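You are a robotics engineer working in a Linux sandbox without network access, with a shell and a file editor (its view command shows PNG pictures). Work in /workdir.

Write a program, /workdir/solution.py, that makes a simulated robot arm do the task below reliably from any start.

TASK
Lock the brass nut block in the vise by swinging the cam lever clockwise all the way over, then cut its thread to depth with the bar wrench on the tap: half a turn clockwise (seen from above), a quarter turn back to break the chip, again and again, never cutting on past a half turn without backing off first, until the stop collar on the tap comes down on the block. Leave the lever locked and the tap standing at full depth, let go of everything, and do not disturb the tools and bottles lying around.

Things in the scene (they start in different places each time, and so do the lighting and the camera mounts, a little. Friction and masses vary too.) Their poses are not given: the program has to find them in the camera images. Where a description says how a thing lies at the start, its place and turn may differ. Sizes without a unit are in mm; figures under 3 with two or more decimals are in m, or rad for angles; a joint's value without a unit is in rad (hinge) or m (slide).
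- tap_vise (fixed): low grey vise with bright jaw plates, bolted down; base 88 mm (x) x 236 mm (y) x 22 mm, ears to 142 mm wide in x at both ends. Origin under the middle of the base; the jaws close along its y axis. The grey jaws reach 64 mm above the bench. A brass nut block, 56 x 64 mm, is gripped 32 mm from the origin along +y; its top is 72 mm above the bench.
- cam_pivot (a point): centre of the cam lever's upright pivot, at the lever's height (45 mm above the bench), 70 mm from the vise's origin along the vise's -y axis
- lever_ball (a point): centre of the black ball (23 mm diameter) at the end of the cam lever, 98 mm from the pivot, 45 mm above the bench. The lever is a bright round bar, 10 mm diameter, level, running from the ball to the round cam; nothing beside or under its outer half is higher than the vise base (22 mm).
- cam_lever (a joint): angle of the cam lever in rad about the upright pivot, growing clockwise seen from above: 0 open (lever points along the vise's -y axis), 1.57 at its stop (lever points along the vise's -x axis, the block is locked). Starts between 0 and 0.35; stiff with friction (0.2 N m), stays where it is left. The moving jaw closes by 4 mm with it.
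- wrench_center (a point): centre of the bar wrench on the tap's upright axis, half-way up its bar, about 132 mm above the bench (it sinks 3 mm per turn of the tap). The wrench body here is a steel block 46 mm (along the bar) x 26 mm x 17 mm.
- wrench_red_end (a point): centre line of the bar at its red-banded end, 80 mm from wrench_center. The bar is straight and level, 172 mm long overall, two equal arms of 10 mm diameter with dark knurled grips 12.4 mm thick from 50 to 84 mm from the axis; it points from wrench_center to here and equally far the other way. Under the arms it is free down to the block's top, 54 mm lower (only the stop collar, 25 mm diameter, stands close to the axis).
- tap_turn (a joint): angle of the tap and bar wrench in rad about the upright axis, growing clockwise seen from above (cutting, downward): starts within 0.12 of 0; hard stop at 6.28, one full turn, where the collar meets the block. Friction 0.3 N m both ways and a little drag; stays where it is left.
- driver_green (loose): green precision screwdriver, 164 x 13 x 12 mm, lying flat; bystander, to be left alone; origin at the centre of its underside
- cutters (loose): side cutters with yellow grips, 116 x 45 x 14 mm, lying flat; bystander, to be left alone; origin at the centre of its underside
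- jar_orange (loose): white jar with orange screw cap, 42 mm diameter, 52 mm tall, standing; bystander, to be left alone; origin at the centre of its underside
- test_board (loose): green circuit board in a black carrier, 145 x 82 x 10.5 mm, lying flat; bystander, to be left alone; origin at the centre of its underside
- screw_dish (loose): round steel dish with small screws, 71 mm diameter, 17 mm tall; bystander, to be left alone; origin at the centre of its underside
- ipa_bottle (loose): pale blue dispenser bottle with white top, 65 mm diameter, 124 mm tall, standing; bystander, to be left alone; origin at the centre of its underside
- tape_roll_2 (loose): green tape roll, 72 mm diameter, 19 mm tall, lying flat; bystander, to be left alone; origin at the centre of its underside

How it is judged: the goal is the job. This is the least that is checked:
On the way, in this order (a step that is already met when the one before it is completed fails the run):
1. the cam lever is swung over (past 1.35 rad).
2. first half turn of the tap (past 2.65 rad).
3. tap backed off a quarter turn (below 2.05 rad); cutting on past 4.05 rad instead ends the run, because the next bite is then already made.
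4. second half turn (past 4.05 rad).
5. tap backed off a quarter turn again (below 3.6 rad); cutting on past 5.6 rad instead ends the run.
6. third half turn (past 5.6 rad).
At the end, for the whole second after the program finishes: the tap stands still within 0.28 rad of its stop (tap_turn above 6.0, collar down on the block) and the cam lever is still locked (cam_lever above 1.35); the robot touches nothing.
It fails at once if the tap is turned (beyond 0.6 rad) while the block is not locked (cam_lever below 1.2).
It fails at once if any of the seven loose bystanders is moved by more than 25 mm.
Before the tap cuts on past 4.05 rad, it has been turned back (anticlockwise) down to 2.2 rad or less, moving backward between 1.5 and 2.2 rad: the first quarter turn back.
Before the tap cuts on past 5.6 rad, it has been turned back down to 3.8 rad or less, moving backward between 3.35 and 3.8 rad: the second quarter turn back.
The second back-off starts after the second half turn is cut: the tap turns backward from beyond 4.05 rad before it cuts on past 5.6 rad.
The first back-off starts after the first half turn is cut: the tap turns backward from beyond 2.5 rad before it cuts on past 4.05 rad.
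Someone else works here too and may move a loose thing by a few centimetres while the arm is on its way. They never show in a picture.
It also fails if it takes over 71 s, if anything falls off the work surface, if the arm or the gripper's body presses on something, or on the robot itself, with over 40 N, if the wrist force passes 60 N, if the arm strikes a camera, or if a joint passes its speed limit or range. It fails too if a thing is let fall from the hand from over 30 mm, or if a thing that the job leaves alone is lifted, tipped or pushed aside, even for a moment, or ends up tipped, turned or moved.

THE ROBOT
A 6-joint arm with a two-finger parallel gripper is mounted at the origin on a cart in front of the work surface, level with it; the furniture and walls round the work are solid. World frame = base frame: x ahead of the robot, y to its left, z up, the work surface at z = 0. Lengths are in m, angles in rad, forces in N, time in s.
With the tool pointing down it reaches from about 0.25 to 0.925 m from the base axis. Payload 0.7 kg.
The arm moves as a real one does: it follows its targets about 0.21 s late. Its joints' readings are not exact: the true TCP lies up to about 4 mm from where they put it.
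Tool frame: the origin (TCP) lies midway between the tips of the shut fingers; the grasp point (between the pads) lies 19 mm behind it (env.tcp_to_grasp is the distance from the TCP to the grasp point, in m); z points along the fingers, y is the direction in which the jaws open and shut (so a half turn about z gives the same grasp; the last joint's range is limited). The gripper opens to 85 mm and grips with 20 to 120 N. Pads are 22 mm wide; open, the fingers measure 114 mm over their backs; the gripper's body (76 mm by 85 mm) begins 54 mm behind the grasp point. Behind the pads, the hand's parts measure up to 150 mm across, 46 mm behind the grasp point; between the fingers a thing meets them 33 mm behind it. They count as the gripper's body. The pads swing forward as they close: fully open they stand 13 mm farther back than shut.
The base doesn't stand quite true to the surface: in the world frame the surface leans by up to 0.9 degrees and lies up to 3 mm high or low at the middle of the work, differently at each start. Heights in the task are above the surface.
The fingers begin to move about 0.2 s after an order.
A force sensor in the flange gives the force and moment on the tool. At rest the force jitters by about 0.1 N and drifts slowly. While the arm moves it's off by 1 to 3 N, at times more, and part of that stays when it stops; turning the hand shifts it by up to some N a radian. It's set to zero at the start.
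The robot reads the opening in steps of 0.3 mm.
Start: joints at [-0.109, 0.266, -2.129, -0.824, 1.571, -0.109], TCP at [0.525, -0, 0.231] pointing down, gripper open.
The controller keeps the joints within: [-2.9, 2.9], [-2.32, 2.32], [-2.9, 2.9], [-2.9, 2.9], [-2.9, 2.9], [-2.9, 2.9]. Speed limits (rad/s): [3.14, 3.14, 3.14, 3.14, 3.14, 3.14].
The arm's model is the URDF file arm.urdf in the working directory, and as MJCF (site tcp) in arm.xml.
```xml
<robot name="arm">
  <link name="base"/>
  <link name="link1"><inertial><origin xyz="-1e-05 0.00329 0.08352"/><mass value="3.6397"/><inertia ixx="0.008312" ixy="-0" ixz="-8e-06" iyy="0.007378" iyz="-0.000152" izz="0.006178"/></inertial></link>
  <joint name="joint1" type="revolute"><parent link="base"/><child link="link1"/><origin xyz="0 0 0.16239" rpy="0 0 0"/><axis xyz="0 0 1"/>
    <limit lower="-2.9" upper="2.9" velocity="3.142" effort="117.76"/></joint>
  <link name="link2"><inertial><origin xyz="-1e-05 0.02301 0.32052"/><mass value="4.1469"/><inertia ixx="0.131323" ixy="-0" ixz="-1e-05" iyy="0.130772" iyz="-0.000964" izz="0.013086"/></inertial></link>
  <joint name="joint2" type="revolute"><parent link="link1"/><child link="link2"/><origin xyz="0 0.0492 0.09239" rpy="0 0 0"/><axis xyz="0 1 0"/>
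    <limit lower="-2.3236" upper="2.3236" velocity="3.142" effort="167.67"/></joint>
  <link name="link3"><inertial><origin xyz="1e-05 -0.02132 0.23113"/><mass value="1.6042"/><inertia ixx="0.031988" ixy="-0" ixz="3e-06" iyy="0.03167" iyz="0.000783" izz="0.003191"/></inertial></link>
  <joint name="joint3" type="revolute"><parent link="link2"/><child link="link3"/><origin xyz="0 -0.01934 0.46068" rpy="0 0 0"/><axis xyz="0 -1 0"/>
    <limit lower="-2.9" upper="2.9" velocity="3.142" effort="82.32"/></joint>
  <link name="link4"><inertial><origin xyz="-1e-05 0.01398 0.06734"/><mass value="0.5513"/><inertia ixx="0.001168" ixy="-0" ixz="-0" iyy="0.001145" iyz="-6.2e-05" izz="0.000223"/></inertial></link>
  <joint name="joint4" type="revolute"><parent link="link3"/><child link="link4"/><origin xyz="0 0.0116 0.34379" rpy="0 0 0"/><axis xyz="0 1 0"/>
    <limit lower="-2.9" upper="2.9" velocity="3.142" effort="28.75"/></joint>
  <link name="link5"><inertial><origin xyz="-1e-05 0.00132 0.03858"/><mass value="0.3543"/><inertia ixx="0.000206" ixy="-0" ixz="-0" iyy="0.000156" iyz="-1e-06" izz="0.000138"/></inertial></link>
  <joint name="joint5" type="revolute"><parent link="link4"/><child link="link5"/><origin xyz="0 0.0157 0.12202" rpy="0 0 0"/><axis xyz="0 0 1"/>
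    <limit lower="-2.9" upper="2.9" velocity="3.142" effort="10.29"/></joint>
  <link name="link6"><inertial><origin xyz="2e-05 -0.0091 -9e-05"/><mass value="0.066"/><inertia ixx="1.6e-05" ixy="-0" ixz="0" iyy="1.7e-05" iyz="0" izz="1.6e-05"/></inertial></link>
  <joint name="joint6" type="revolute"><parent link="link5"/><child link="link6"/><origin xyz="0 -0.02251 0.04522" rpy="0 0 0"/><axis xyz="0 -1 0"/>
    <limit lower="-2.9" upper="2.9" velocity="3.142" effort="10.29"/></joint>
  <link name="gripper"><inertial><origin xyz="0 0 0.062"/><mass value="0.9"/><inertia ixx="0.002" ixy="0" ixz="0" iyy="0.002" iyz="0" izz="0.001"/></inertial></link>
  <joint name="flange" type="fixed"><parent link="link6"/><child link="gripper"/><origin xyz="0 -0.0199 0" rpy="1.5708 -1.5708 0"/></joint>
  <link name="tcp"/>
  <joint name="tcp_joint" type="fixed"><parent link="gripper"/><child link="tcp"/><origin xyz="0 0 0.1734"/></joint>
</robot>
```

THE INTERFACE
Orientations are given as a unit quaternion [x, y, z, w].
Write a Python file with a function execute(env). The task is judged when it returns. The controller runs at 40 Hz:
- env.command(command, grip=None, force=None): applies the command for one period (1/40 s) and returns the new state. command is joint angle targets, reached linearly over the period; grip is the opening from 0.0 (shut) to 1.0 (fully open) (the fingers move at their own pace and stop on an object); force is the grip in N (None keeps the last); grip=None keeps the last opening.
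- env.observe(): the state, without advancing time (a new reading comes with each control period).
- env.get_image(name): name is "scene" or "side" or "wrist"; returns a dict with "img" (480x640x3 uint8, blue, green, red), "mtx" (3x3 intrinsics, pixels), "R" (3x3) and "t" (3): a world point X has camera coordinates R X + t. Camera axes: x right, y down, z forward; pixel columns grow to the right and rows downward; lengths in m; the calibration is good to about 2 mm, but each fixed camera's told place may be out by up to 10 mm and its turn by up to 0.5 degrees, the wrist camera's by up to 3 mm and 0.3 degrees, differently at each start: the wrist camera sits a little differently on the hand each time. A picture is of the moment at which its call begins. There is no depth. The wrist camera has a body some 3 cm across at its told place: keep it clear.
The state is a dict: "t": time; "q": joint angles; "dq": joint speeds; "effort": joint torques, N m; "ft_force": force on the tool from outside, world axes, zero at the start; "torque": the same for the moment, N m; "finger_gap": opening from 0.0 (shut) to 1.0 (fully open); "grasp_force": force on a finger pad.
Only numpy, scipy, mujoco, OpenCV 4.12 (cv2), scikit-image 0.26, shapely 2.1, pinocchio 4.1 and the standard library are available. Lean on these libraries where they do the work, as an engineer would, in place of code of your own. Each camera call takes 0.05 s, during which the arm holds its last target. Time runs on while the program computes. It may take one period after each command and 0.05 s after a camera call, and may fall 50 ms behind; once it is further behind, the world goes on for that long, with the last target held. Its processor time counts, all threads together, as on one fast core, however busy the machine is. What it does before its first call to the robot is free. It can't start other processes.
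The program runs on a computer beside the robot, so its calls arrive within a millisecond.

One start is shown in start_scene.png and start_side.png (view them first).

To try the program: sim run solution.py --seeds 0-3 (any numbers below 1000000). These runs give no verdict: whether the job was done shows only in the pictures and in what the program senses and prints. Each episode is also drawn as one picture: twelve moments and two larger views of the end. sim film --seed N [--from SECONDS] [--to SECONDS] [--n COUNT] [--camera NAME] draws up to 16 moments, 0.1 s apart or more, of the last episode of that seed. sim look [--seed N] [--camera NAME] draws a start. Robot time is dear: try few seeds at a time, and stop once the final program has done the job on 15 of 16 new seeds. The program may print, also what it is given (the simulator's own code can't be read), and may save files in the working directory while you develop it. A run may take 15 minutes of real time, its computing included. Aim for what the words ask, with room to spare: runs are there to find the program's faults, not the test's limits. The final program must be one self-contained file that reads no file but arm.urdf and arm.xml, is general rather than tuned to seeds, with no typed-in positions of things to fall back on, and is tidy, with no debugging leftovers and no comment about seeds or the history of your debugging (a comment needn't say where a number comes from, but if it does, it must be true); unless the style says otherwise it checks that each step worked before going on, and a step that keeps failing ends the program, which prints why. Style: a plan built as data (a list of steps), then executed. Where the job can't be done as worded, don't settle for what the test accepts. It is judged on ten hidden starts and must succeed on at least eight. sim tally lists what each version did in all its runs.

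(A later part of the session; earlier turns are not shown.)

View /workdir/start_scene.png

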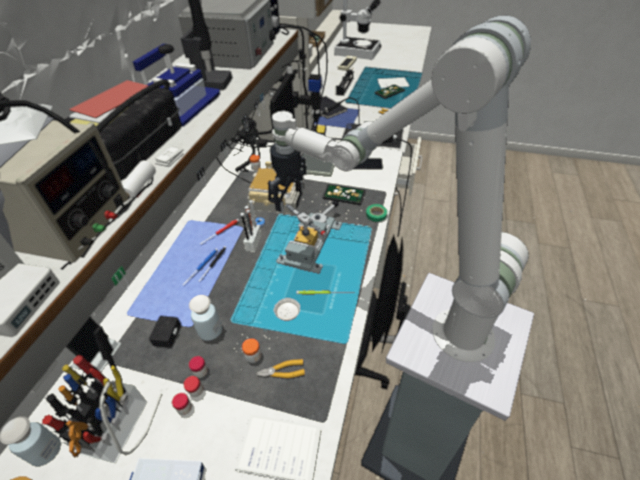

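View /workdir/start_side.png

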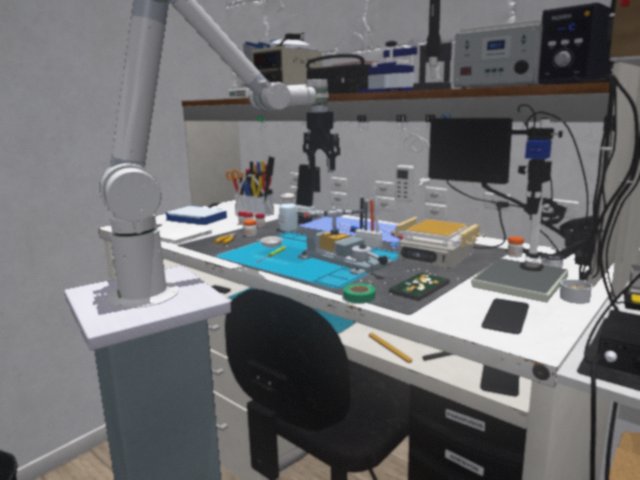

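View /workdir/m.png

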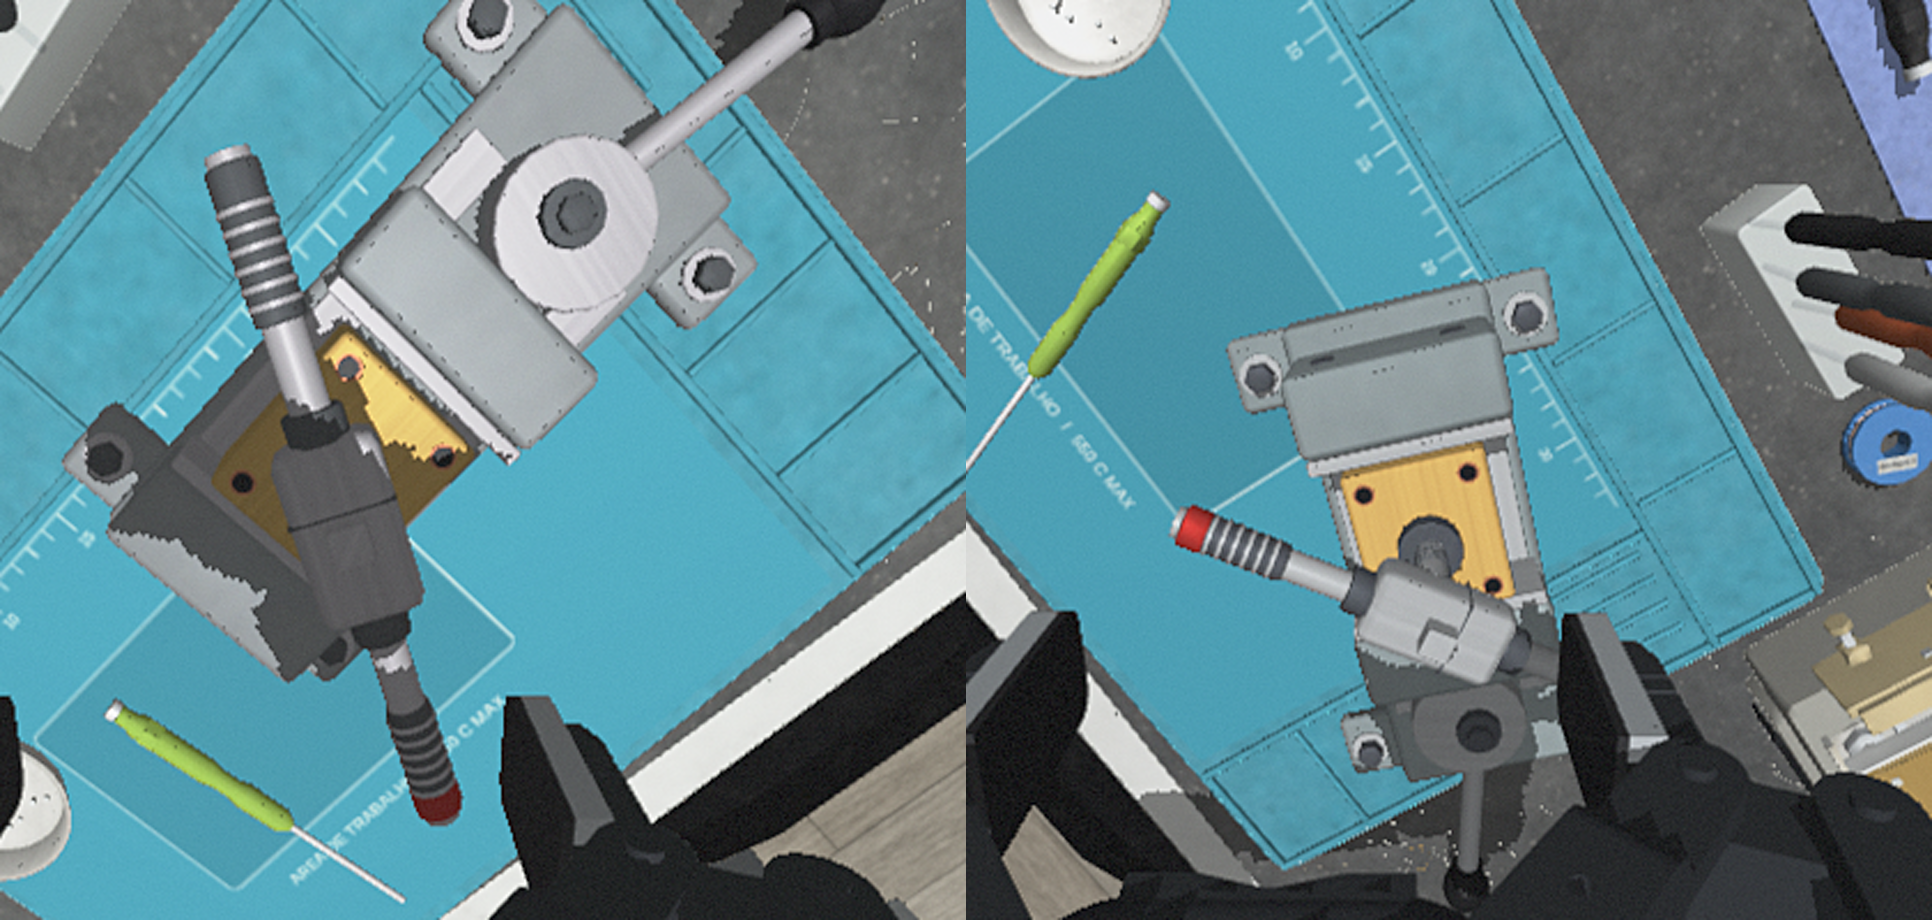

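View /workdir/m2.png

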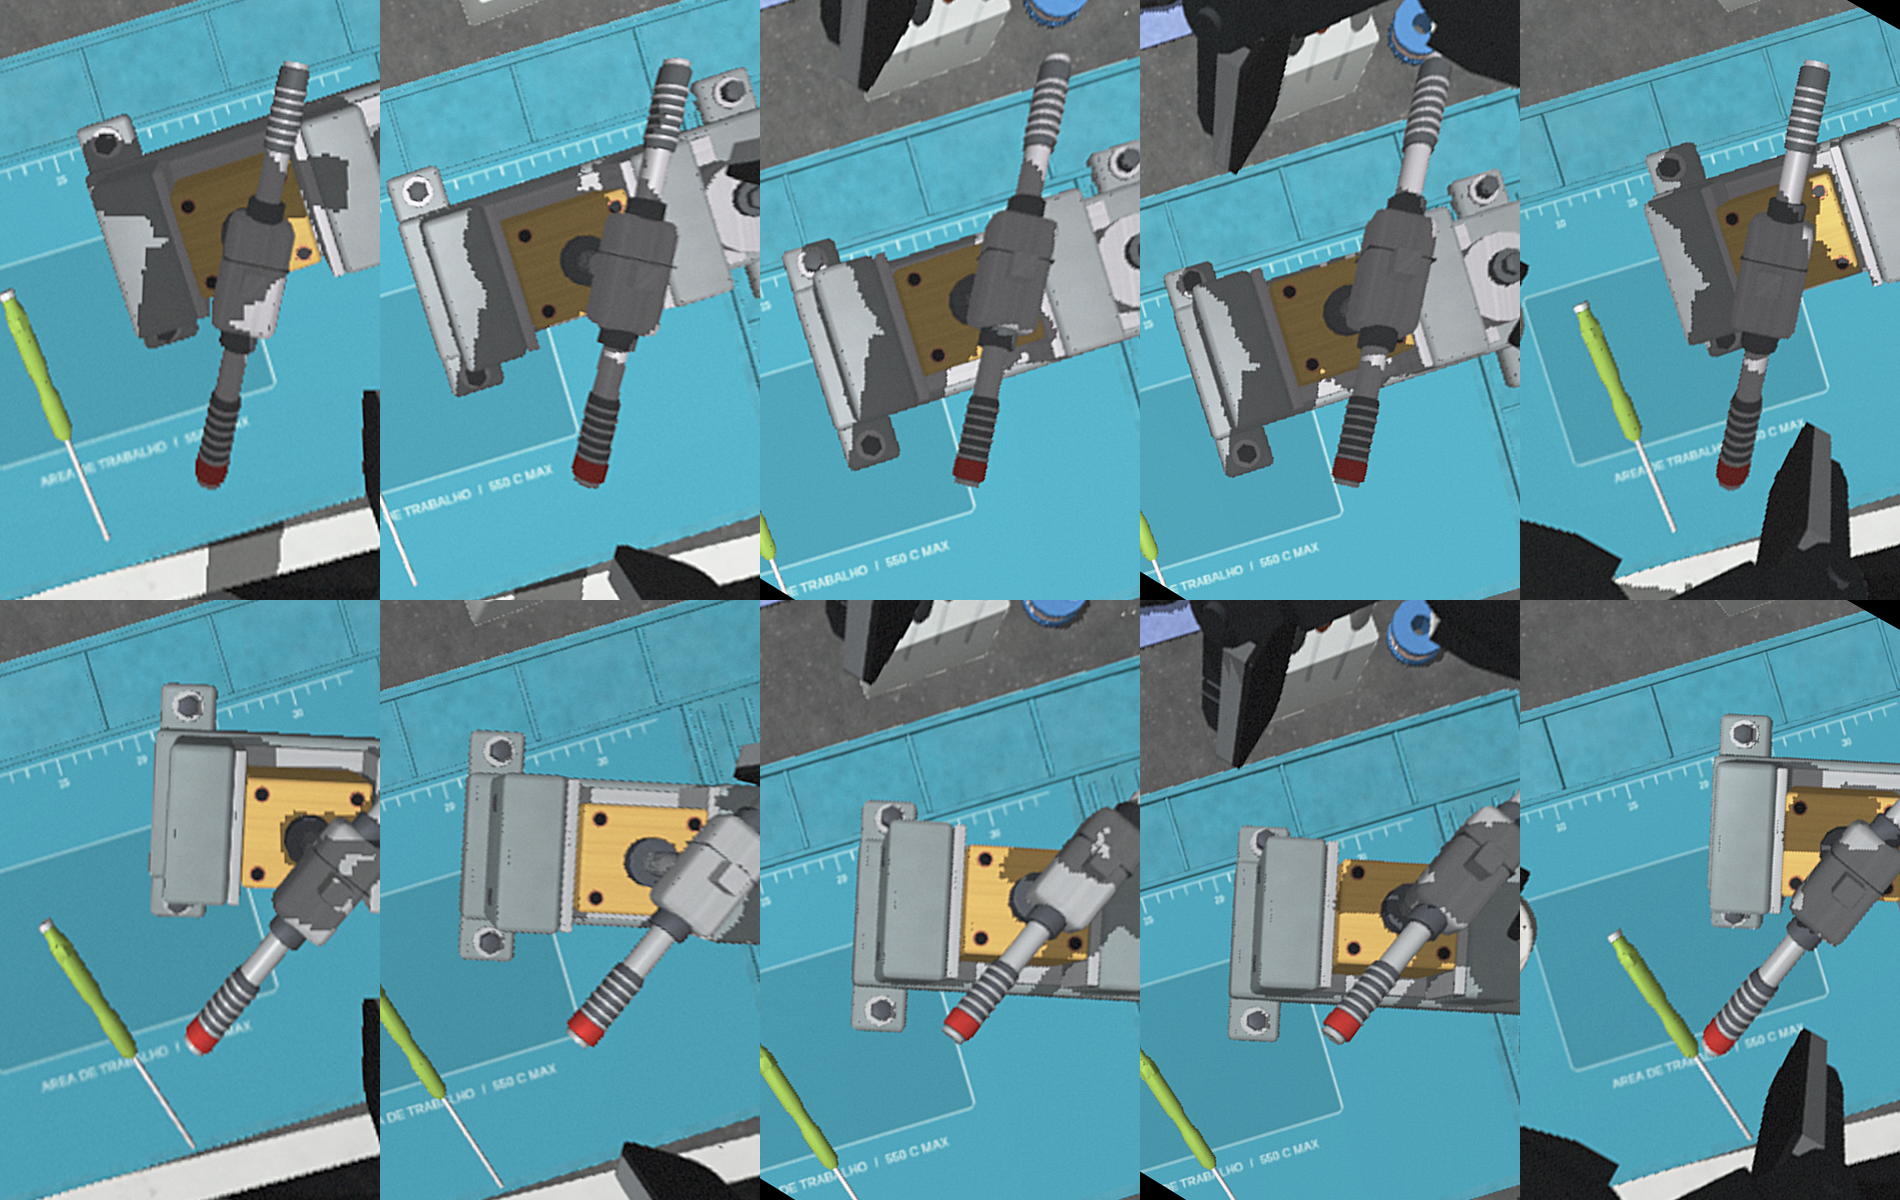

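```bash
cd /workdir; cat > vis.py <<'E'
import cv2
import mujoco
import numpy as np
from scipy.spatial.transform import Rotation

cv2.setNumThreads(1)

# Vise, in its own frame (m).
TAP = np.array([0.0, 0.032, 0.132])
PIVOT = np.array([0.0, -0.070, 0.045])
BLOCK_TOP = 0.072
BAND_RADIUS = 0.0795
LEVER_LENGTH = 0.098
LEVER_STOP = np.pi / 2
PITCH = 0.003 / (2 * np.pi)
UP = np.array([0.0, 0.0, 1.0])


class StepFailed(Exception):
    """A step did not have the effect it was meant to have."""


def turn_cw(angle):
    """Rotation about z, clockwise seen from above."""
    c, s = np.cos(angle), np.sin(angle)
    return np.array([[c, s, 0.0], [-s, c, 0.0], [0.0, 0.0, 1.0]])


def unit(v):
    return v / np.linalg.norm(v, axis=-1, keepdims=True)


# ------------------------------------------------------------------ outlines
# An outline is an (n, 6) array of edge points and their tangents. `eye` is the
# camera's place in the part's frame, which decides where round parts end.

def line(a, b, spacing=0.003):
    a, b = np.array(a, float), np.array(b, float)
    n = max(2, round(np.linalg.norm(b - a) / spacing))
    along = (np.arange(n)[:, None] + 0.5) / n
    return np.hstack([a + along * (b - a), np.tile(unit(b - a), (n, 1))])


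def arc(centre, radius, n, u=(1, 0, 0), v=(0, 1, 0), span=2 * np.pi):
    a = ((np.arange(n)[:, None] + 0.5) / n - 0.5) * span
    c, s = np.cos(a), np.sin(a)
    return np.hstack([centre + radius * (c * u + s * v), c * v - s * u])


def rod(x0, x1, radius, eye):
    """The two visible sides of a rod along x."""
    side = radius * unit(np.cross([1.0, 0.0, 0.0], eye))
    return np.vstack([line(k * side + [x0, 0, 0], k * side + [x1, 0, 0], 0.002) for k in (1, -1)])


def ring(x, radius, eye):
    """The near part of a ring round a rod along x."""
    near = unit(eye * [0, 1, 1])
    return arc(np.array([x, 0, 0]), radius, 5, near, np.cross([1.0, 0.0, 0.0], near), 1.8)


def vise_outline(eye):
    edges = [arc(np.array([0.0, PIVOT[1], 0.059]), 0.011, 24)]
    for i in (1, -1):
        edges.append(line([i * 0.028, 0.003, BLOCK_TOP], [i * 0.028, 0.061, BLOCK_TOP]))
        edges.append(line([-0.025, TAP[1] + i * 0.032, BLOCK_TOP], [0.025, TAP[1] + i * 0.032, BLOCK_TOP]))
        for j in (1, -1):
            edges.append(arc(np.array([i * 0.019, TAP[1] + j * 0.023, BLOCK_TOP]), 0.0035, 10))
            edges.append(arc(np.array([i * 0.058, j * 0.100, 0.018]), 0.0065, 12))
    return np.vstack(edges)


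def wrench_outline(eye):
    """x points to the red end."""
    edges = [ring(0.075, 0.0064, eye), ring(0.084, 0.0064, eye)]
    for k in (1, -1):
        edges += [rod(k * 0.033, k * 0.049, 0.005, eye), rod(k * 0.051, k * 0.083, 0.0062, eye),
                  ring(k * 0.031, 0.008, eye)]
    return np.vstack(edges)


def lever_outline(eye):
    """x points from the pivot to the ball."""
    ball = np.array([LEVER_LENGTH, 0.0, 0.0])
    sight = unit(eye - ball)
    side = unit(np.cross(sight, [1.0, 0.0, 0.0]))
    return np.vstack([rod(0.036, 0.085, 0.005, eye), arc(ball, 0.0115, 24, np.cross(side, sight), side, 5.0)])


OUTLINES = {"vise": vise_outline, "wrench": wrench_outline, "lever": lever_outline}


# -------------------------------------------------------------------- vision

class View:
    """One wrist picture, with its colour gradients and the part of it not hidden by the hand."""

    def __init__(self, shot):
        self.K, self.R, self.t = shot["mtx"], shot["R"], shot["t"]
        self.eye = -self.R.T @ self.t
        smooth = cv2.GaussianBlur(shot["img"], (0, 0), 0.8)
        self.hsv = cv2.cvtColor(smooth, cv2.COLOR_BGR2HSV)
        log = cv2.log(smooth.astype(np.float32) + 25)
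        self.gx = cv2.Sobel(log, cv2.CV_32F, 1, 0, scale=1 / 8)
        self.gy = cv2.Sobel(log, cv2.CV_32F, 0, 1, scale=1 / 8)
        dark = cv2.morphologyEx(np.uint8(self.hsv[..., 2] < 48), cv2.MORPH_OPEN, np.ones((5, 5)))
        labels = cv2.connectedComponents(dark)[1]
        hand = np.isin(labels, labels[-1][dark[-1] > 0])
        self.free = cv2.dilate(np.uint8(hand), np.ones((13, 13))) == 0

    def shows(self, pixels):
        h, w = self.free.shape
        u, v = np.round(pixels).astype(int).T
        inside = (u > 4) & (u < w - 5) & (v > 4) & (v < h - 5)
        return inside & self.free[v.clip(0, h - 1), u.clip(0, w - 1)]

    def edge_profile(self, pixels, normals, offsets):
        """Edge strength across each outline point, at the given offsets along its normal."""
        at = (pixels[:, None] + offsets[:, None] * normals[:, None]).astype(np.float32)
        gx, gy = (cv2.remap(g, at, None, cv2.INTER_LINEAR) for g in (self.gx, self.gy))
        nx, ny = normals.T[:, :, None, None]
        across = np.linalg.norm(gx * nx + gy * ny, axis=2)
        along = np.linalg.norm(gx * ny - gy * nx, axis=2)
        return np.maximum(across - along, 0)

    def on_plane(self, pixels, height):
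        rays = np.c_[pixels, np.ones(len(pixels))] @ np.linalg.inv(self.K).T @ self.R
        return self.eye + rays * (height - self.eye[2]) / rays[:, 2:]

    def red_spots(self):
        h, s, v = cv2.split(self.hsv)
        red = ((h < 7) | (h > 171)) & (s > 110) & (v > 35)
        stats, centres = cv2.connectedComponentsWithStats(np.uint8(red))[2:]
        area = stats[1:, cv2.CC_STAT_AREA]
        return centres[1:][(area > 40) & (area < 900)]

    def brass_points(self):
        brass = cv2.inRange(self.hsv, (11, 90, 40), (30, 255, 255))
        return self.on_plane(np.argwhere(brass[::3, ::3])[:, ::-1] * 3.0, BLOCK_TOP)


class Scene:
    """Estimate of the vise, its two moving parts and the camera's mounting error.

    Each picture refines it: the parts' outlines are fitted to the picture's edges, with the
    estimate so far as the prior (an iterated Kalman filter). Angles grow clockwise.
    """

    PLACE, LEAN, YAW, LEVER, WRENCH = slice(0, 3), slice(3, 5), 5, 6, 7
    CAMERA_SHIFT, CAMERA_TURN = slice(8, 11), slice(11, 14)
    FIRST_SIGMA = np.array([0.01, 0.01, 0.003, 0.008, 0.008, 0.1, 0.2, 0.1] + [0.002] * 3 + [0.003] * 3)
    DRIFT_SIGMA = np.array([0.0002] * 3 + [0.0] * 11)
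    EDGE_SIGMA = 2.0
    EDGE_STRENGTH = 0.06

    def __init__(self):
        self.x = np.zeros(14)
        self.cov = np.diag(self.FIRST_SIGMA ** 2)
        self.wrench_start = None

    def frame(self, part, x=None):
        """World rotation and origin of a part."""
        x = self.x if x is None else x
        R = cv2.Rodrigues(np.r_[x[self.LEAN], 0.0])[0] @ turn_cw(x[self.YAW])
        origin = x[self.PLACE] - R @ TAP
        if part == "lever":
            return R @ turn_cw(np.pi / 2 + x[self.LEVER]), origin + R @ PIVOT
        if part == "wrench":
            turned = 0.0 if self.wrench_start is None else x[self.WRENCH] - self.wrench_start
            return R @ turn_cw(x[self.WRENCH] - x[self.YAW]), origin + R @ (TAP - PITCH * turned * UP)
        return R, origin

    def project(self, view, part, points, x):
        R, origin = self.frame(part, x)
        seen = (points @ R.T + origin) @ view.R.T + view.t
        seen = (seen @ cv2.Rodrigues(x[self.CAMERA_TURN])[0].T + x[self.CAMERA_SHIFT]) @ view.K.T
        return seen[:, :2] / seen[:, 2:]

    def outline(self, view, part, x):
        """Points, pixels and pixel normals of the visible outline of a part."""
        R, origin = self.frame(part, x)
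        edges = OUTLINES[part](R.T @ (view.eye - origin))
        points = edges[:, :3]
        pixels = self.project(view, part, points, x)
        tangents = unit(self.project(view, part, points + 1e-4 * edges[:, 3:], x) - pixels)
        keep = view.shows(pixels)
        if part != "wrench":
            R_wrench, centre = self.frame("wrench", x)
            a = np.abs((view.on_plane(pixels, centre[2]) - centre) @ R_wrench)
            keep &= (a[:, 0] > 0.09) | (a[:, 1] > np.where(a[:, 0] < 0.032, 0.018, 0.009))
        return points[keep], pixels[keep], tangents[keep] @ [[0, 1], [-1, 0]]

    def match(self, view, part, x, reach=1.0):
        """Share of a part's visible outline that has an edge within `reach` pixels."""
        _, pixels, normals = self.outline(view, part, x)
        if len(pixels) < 25:
            return 0.0
        strength = view.edge_profile(pixels, normals, np.arange(-reach, reach + 0.1)).max(axis=1)
        return np.minimum(strength / self.EDGE_STRENGTH, 1).mean()

    def scan(self, view, part, index, values, reach):
        """Set one angle to the value at which the part matches the picture best."""
        trials = np.tile(self.x, (len(values), 1))
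        trials[:, index] = values
        self.x = max(trials, key=lambda x: self.match(view, part, x, reach))

    def find(self, view):
        """First guess: a wrench from a red spot to above brass, then the vise's turn and the lever's."""
        brass = view.brass_points()
        guesses = []
        for band in view.on_plane(view.red_spots(), TAP[2]):
            near = brass[np.linalg.norm((brass - band)[:, :2], axis=1) < 0.13]
            for angle in np.arange(-np.pi, np.pi, 0.02):
                x = self.x.copy()
                x[self.PLACE], x[self.WRENCH] = band - BAND_RADIUS * turn_cw(angle)[:, 0], angle
                if np.sum(np.linalg.norm((near - x[self.PLACE])[:, :2], axis=1) < 0.035) > 40:
                    guesses.append(x)
        if not guesses:
            raise StepFailed("no red-banded wrench above a brass block in the picture")
        self.x = max(guesses, key=lambda x: self.match(view, "wrench", x))
        self.x = self.fit(view, ["wrench"])[0]
        self.scan(view, "vise", self.YAW, np.arange(-np.pi, np.pi, 0.025), 2)
        self.x = self.fit(view, ["wrench", "vise"])[0]
        self.scan(view, "lever", self.LEVER, np.arange(-0.1, 1.7, 0.015), 1)
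        self.wrench_start = self.x[self.WRENCH]

    def fit(self, view, parts):
        """The estimate and its covariance after fitting the given parts to a picture."""
        prior = np.linalg.inv(self.cov + np.diag(self.DRIFT_SIGMA ** 2))
        x = self.x.copy()
        for reach in (6, 5, 4, 3, 2, 2):
            offsets = np.arange(-reach, reach + 0.1, 0.25)
            information, pull = prior.copy(), prior @ (self.x - x)
            for part in parts:
                points, pixels, normals = self.outline(view, part, x)
                if len(points) == 0:
                    continue
                profile = view.edge_profile(pixels, normals, offsets)
                best = (profile * np.exp(-0.5 * (offsets / reach) ** 2)).argmax(axis=1)
                miss = offsets[best]
                strength = np.minimum(profile[np.arange(len(best)), best] / self.EDGE_STRENGTH, 1)
                weight = strength ** 2 / (1 + (2 * miss / reach) ** 2) / self.EDGE_SIGMA ** 2
                J = np.stack([np.sum((self.project(view, part, points, x + d) - pixels) * normals, axis=1)
                              for d in 1e-6 * np.eye(len(x))], axis=1) / 1e-6
                information += J.T @ (weight[:, None] * J)
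                pull += J.T @ (weight * miss)
            x += np.linalg.solve(information, pull)
        return x, np.linalg.inv(information)

    def update(self, view):
        self.x, self.cov = self.fit(view, OUTLINES)

    def moved(self, index, angle):
        """A part has been turned to about this angle."""
        self.x[index] = angle
        self.cov[index, :] = self.cov[:, index] = 0.0
        self.cov[index, index] = self.FIRST_SIGMA[index] ** 2
E
cat > tv.py <<'E'
import pickle,time,sys
from vis import *
np.set_printoptions(precision=4,suppress=True,linewidth=200)
def draw(sc,v,img,s=2):
    o=cv2.resize(img,None,fx=s,fy=s,interpolation=cv2.INTER_CUBIC)
    for p,c in zip(OUTLINES,[(0,255,0),(0,0,255),(255,0,255)]):
        for u in sc.outline(v,p,sc.x)[1]: cv2.circle(o,tuple(np.round((u+.5)*s-.5).astype(int)),1,c,-1)
    return o
def vrect(sc,v,img,part,z,w,h,s):
    u,vv=np.meshgrid(np.arange(w),np.arange(h))
    P=np.stack([(u-w/2)*s,-(vv-h/2)*s,np.full(u.shape,z)],-1).reshape(-1,3)
    if part=='vise': P=P[:,[1,0,2]]*[1,-1,1]
    px=sc.project(v,part,P,sc.x).reshape(h,w,2).astype('f')
    return cv2.remap(img,px,None,cv2.INTER_CUBIC)
if __name__=='__main__':
  out=[]
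  for k in (0,1):
    vs,_=pickle.load(open(f'data/probe_{k}.pkl','rb')); sc=Scene()
    for i,(im,s) in enumerate(vs):
        t=time.time(); v=View(im)
        if i==0: sc.find(v)
        sc.update(v); print(round(time.time()-t,2),sc.x,[round(sc.match(v,p,sc.x),2) for p in OUTLINES])
        if i in(0,3): out.append(draw(sc,v,im['img'])[60:860,280:1200])
    print(np.sqrt(np.diag(sc.cov)))
  cv2.imwrite('m.png',np.vstack([np.hstack(out[:2]),np.hstack(out[2:])]))
E
python3 tv.py
```

View /workdir/m.png

```text
1.07 [ 0.5203 -0.025   0.1305  0.0034 -0.014  -0.3119  0.1595 -2.9365  0.0001 -0.0003  0.0006  0.0021 -0.0004 -0.0001] [np.float64(0.89), np.float64(0.99), np.float64(1.0)]
0.2 [ 0.5206 -0.0261  0.1306  0.0016 -0.015  -0.3121  0.1575 -2.9376 -0.0008 -0.      0.0007  0.0025 -0.0013  0.0007] [np.float64(0.94), np.float64(0.98), np.float64(1.0)]
0.09 [ 0.521  -0.0253  0.1307  0.0042 -0.0164 -0.312   0.1574 -2.9379 -0.0004  0.0004  0.0008  0.0027  0.0005  0.0017] [np.float64(0.92), np.float64(0.98), 0.0]
0.1 [ 0.5207 -0.025   0.1306  0.0046 -0.0176 -0.3131  0.157  -2.9389 -0.0002  0.0003  0.0007  0.0024  0.0005  0.0027] [np.float64(0.99), np.float64(0.98), 0.0]
0.1 [ 0.5205 -0.0249  0.1306  0.0054 -0.0185 -0.3128  0.1565 -2.9391 -0.0003  0.      0.0006  0.0016  0.001   0.0028] [np.float64(0.92), np.float64(0.92), 0.0]
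0.11 [ 0.5205 -0.025   0.1305  0.0055 -0.019  -0.3126  0.1558 -2.9391 -0.0002  0.      0.0006  0.0015  0.0007  0.0027] [np.float64(0.95), np.float64(0.97), np.float64(1.0)]
[0.0002 0.0001 0.0017 0.0013 0.0019 0.0028 0.0037 0.0027 0.0004 0.0006 0.0016 0.0014 0.0013 0.0024]
0.82 [ 0.5172 -0.056   0.1311  0.0083 -0.0113  0.0511  0.2563 -2.4543  0.     -0.0002  0.0004  0.0017 -0.0011 -0.0004] [np.float64(0.95), np.float64(0.91), np.float64(0.97)]
0.13 [ 0.5169 -0.0568  0.1309  0.0069 -0.0095  0.0495  0.2577 -2.4556 -0.0006 -0.0005  0.0003  0.002  -0.0013  0.0006] [np.float64(0.96), np.float64(0.95), np.float64(0.98)]
0.09 [ 0.5197 -0.0552  0.1307  0.0092 -0.01    0.0489  0.2569 -2.4572  0.0007  0.0021  0.0012  0.0021  0.0006  0.0021] [np.float64(0.99), np.float64(0.9), np.float64(0.96)]
0.08 [ 0.5197 -0.055   0.1305  0.0091 -0.0105  0.0483  0.2559 -2.4579  0.0007  0.0022  0.0013  0.002   0.0009  0.0028] [np.float64(0.97), np.float64(0.86), np.float64(0.99)]
0.27 [ 0.5196 -0.0551  0.1303  0.0085 -0.0109  0.0482  0.2555 -2.4581  0.0008  0.0021  0.0014  0.0018  0.0007  0.0029] [np.float64(0.94), np.float64(0.85), np.float64(0.95)]
0.1 [ 0.5195 -0.0549  0.1301  0.008  -0.0111  0.0481  0.2556 -2.4585  0.0007  0.0022  0.0015  0.0018  0.0006  0.0031] [np.float64(0.95), np.float64(0.94), np.float64(0.95)]
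[0.0002 0.0002 0.0017 0.0014 0.0018 0.0028 0.0035 0.0027 0.0003 0.0006 0.0016 0.0013 0.0011 0.0023]
```

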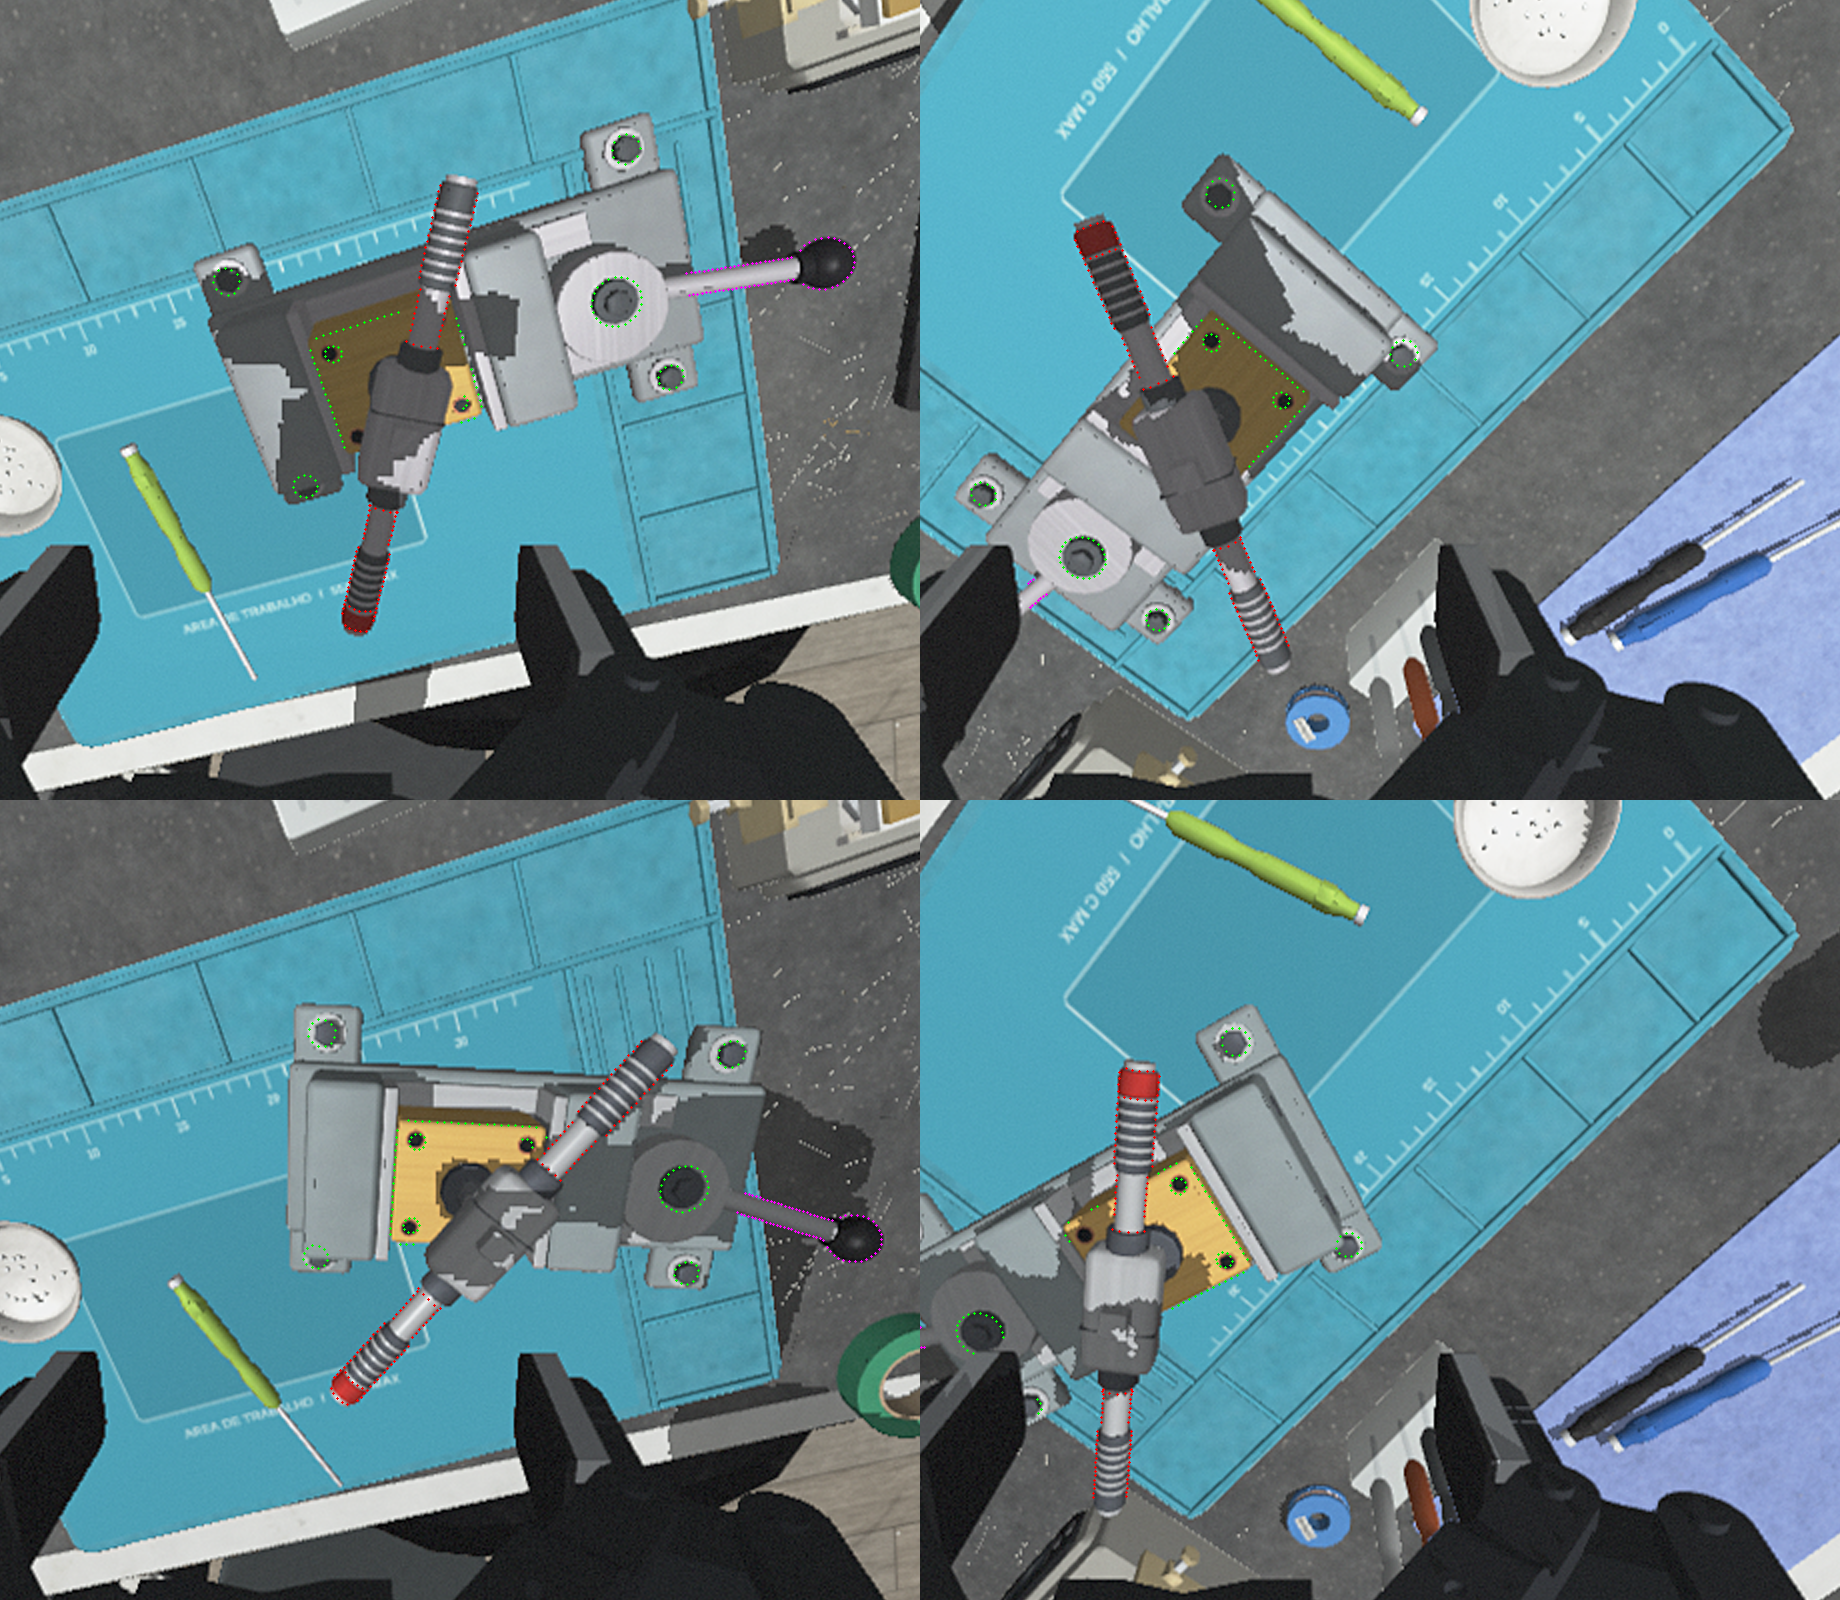

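```bash
cd /workdir; cat > dims.py <<'E'
import vis,pickle
from tv import *
D=dict(pz=.059,pr=.011,hx=.019,hy=.023,hr=.0035,bx=.058,by=.100,bz=.018,br=.0065,kx=.028,ky=.032,r0=.075,r1=.084,c=.031)
def vo(eye):
    e=[arc(np.array([0,PIVOT[1],D['pz']]),D['pr'],24)]
    for i in(1,-1):
        e+=[line([i*D['kx'],.003,.072],[i*D['kx'],.061,.072]),line([-.025,.032+i*D['ky'],.072],[.025,.032+i*D['ky'],.072])]
        for j in(1,-1): e+=[arc(np.array([i*D['hx'],.032+j*D['hy'],.072]),D['hr'],10),arc(np.array([i*D['bx'],j*D['by'],D['bz']]),D['br'],12)]
    return np.vstack(e)
def wo(eye):
    e=[ring(D['r0'],.0064,eye),ring(D['r1'],.0064,eye)]
    for k in(1,-1): e+=[rod(k*.033,k*.049,.005,eye),rod(k*.051,k*.083,.0062,eye),ring(k*D['c'],.008,eye)]
    return np.vstack(e)
OUTLINES['vise']=vo;OUTLINES['wrench']=wo
V=[[View(im) for im,s in pickle.load(open(f'data/probe_{k}.pkl','rb'))[0]] for k in(0,1)]
for it in range(4):
    S=[]
    for vs in V:
        sc=Scene(); sc.find(vs[0])
        for v in vs: sc.update(v)
        print(sc.x); S+=[(sc,v,sc.fit(v,OUTLINES)[0]) for v in vs]
    for k in D:
        part='wrench' if k in('r0','r1','c') else 'vise'; b=D[k]; r=[]
        ds=np.arange(-10,11)*(.0006 if k[-1]=='z' else .00015)
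        for d in ds:
            D[k]=b+d; t=0
            for sc,v,x in S:
                _,p,n=sc.outline(v,part,x); t+=np.sqrt(v.edge_profile(p,n,np.array([0.]))).mean()
            r.append(t)
        D[k]=b+ds[np.argmax(r)]
    print({k:round(v*1e3,1) for k,v in D.items()})
E
python3 dims.py
```

```text
[ 0.5205 -0.025   0.1305  0.0055 -0.019  -0.3126  0.1558 -2.9391 -0.0002  0.      0.0006  0.0015  0.0007  0.0027]
[ 0.5195 -0.0549  0.1301  0.008  -0.0111  0.0481  0.2556 -2.4585  0.0007  0.0022  0.0015  0.0018  0.0006  0.0031]
{'pz': np.float64(56.6), 'pr': np.float64(10.2), 'hx': np.float64(20.2), 'hy': np.float64(23.9), 'hr': np.float64(3.1), 'bx': np.float64(58.2), 'by': np.float64(99.1), 'bz': np.float64(18.6), 'br': np.float64(6.2), 'kx': np.float64(27.8), 'ky': np.float64(32.0), 'r0': np.float64(76.0), 'r1': np.float64(83.7), 'c': np.float64(30.1)}
[ 0.5205 -0.0249  0.1309  0.0038 -0.0188 -0.3123  0.1555 -2.9387  0.0001 -0.0002  0.0004  0.0007 -0.0004  0.002 ]
[ 0.5196 -0.0551  0.1302  0.0078 -0.0093  0.0484  0.2555 -2.4581  0.0006  0.002   0.0014  0.001   0.0011  0.0036]
{'pz': np.float64(55.4), 'pr': np.float64(10.2), 'hx': np.float64(20.2), 'hy': np.float64(24.0), 'hr': np.float64(3.1), 'bx': np.float64(58.0), 'by': np.float64(98.8), 'bz': np.float64(18.6), 'br': np.float64(6.4), 'kx': np.float64(27.7), 'ky': np.float64(32.0), 'r0': np.float64(76.0), 'r1': np.float64(83.7), 'c': np.float64(30.1)}
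[ 0.5206 -0.0249  0.1311  0.0031 -0.0193 -0.3115  0.1546 -2.9385  0.0002 -0.0003  0.0003  0.0005 -0.0008  0.0018]
[ 0.5197 -0.0551  0.1304  0.0073 -0.0093  0.0493  0.2552 -2.4582  0.0006  0.002   0.0013  0.0012  0.0013  0.0036]
{'pz': np.float64(55.4), 'pr': np.float64(10.2), 'hx': np.float64(20.0), 'hy': np.float64(24.0), 'hr': np.float64(3.1), 'bx': np.float64(57.9), 'by': np.float64(98.8), 'bz': np.float64(18.6), 'br': np.float64(6.4), 'kx': np.float64(27.7), 'ky': np.float64(32.0), 'r0': np.float64(76.0), 'r1': np.float64(83.7), 'c': np.float64(30.1)}
[ 0.5206 -0.0248  0.1312  0.0033 -0.0194 -0.3112  0.1548 -2.9384  0.0003 -0.0003  0.0003  0.0004 -0.0009  0.0017]
[ 0.5197 -0.055   0.1305  0.0075 -0.0091  0.0494  0.2552 -2.4581  0.0007  0.002   0.0013  0.0012  0.0012  0.0035]
{'pz': np.float64(55.4), 'pr': np.float64(10.2), 'hx': np.float64(20.0), 'hy': np.float64(24.0), 'hr': np.float64(3.1), 'bx': np.float64(57.9), 'by': np.float64(98.8), 'bz': np.float64(18.6), 'br': np.float64(6.4), 'kx': np.float64(27.7), 'ky': np.float64(32.0), 'r0': np.float64(76.0), 'r1': np.float64(83.7), 'c': np.float64(30.1)}
```

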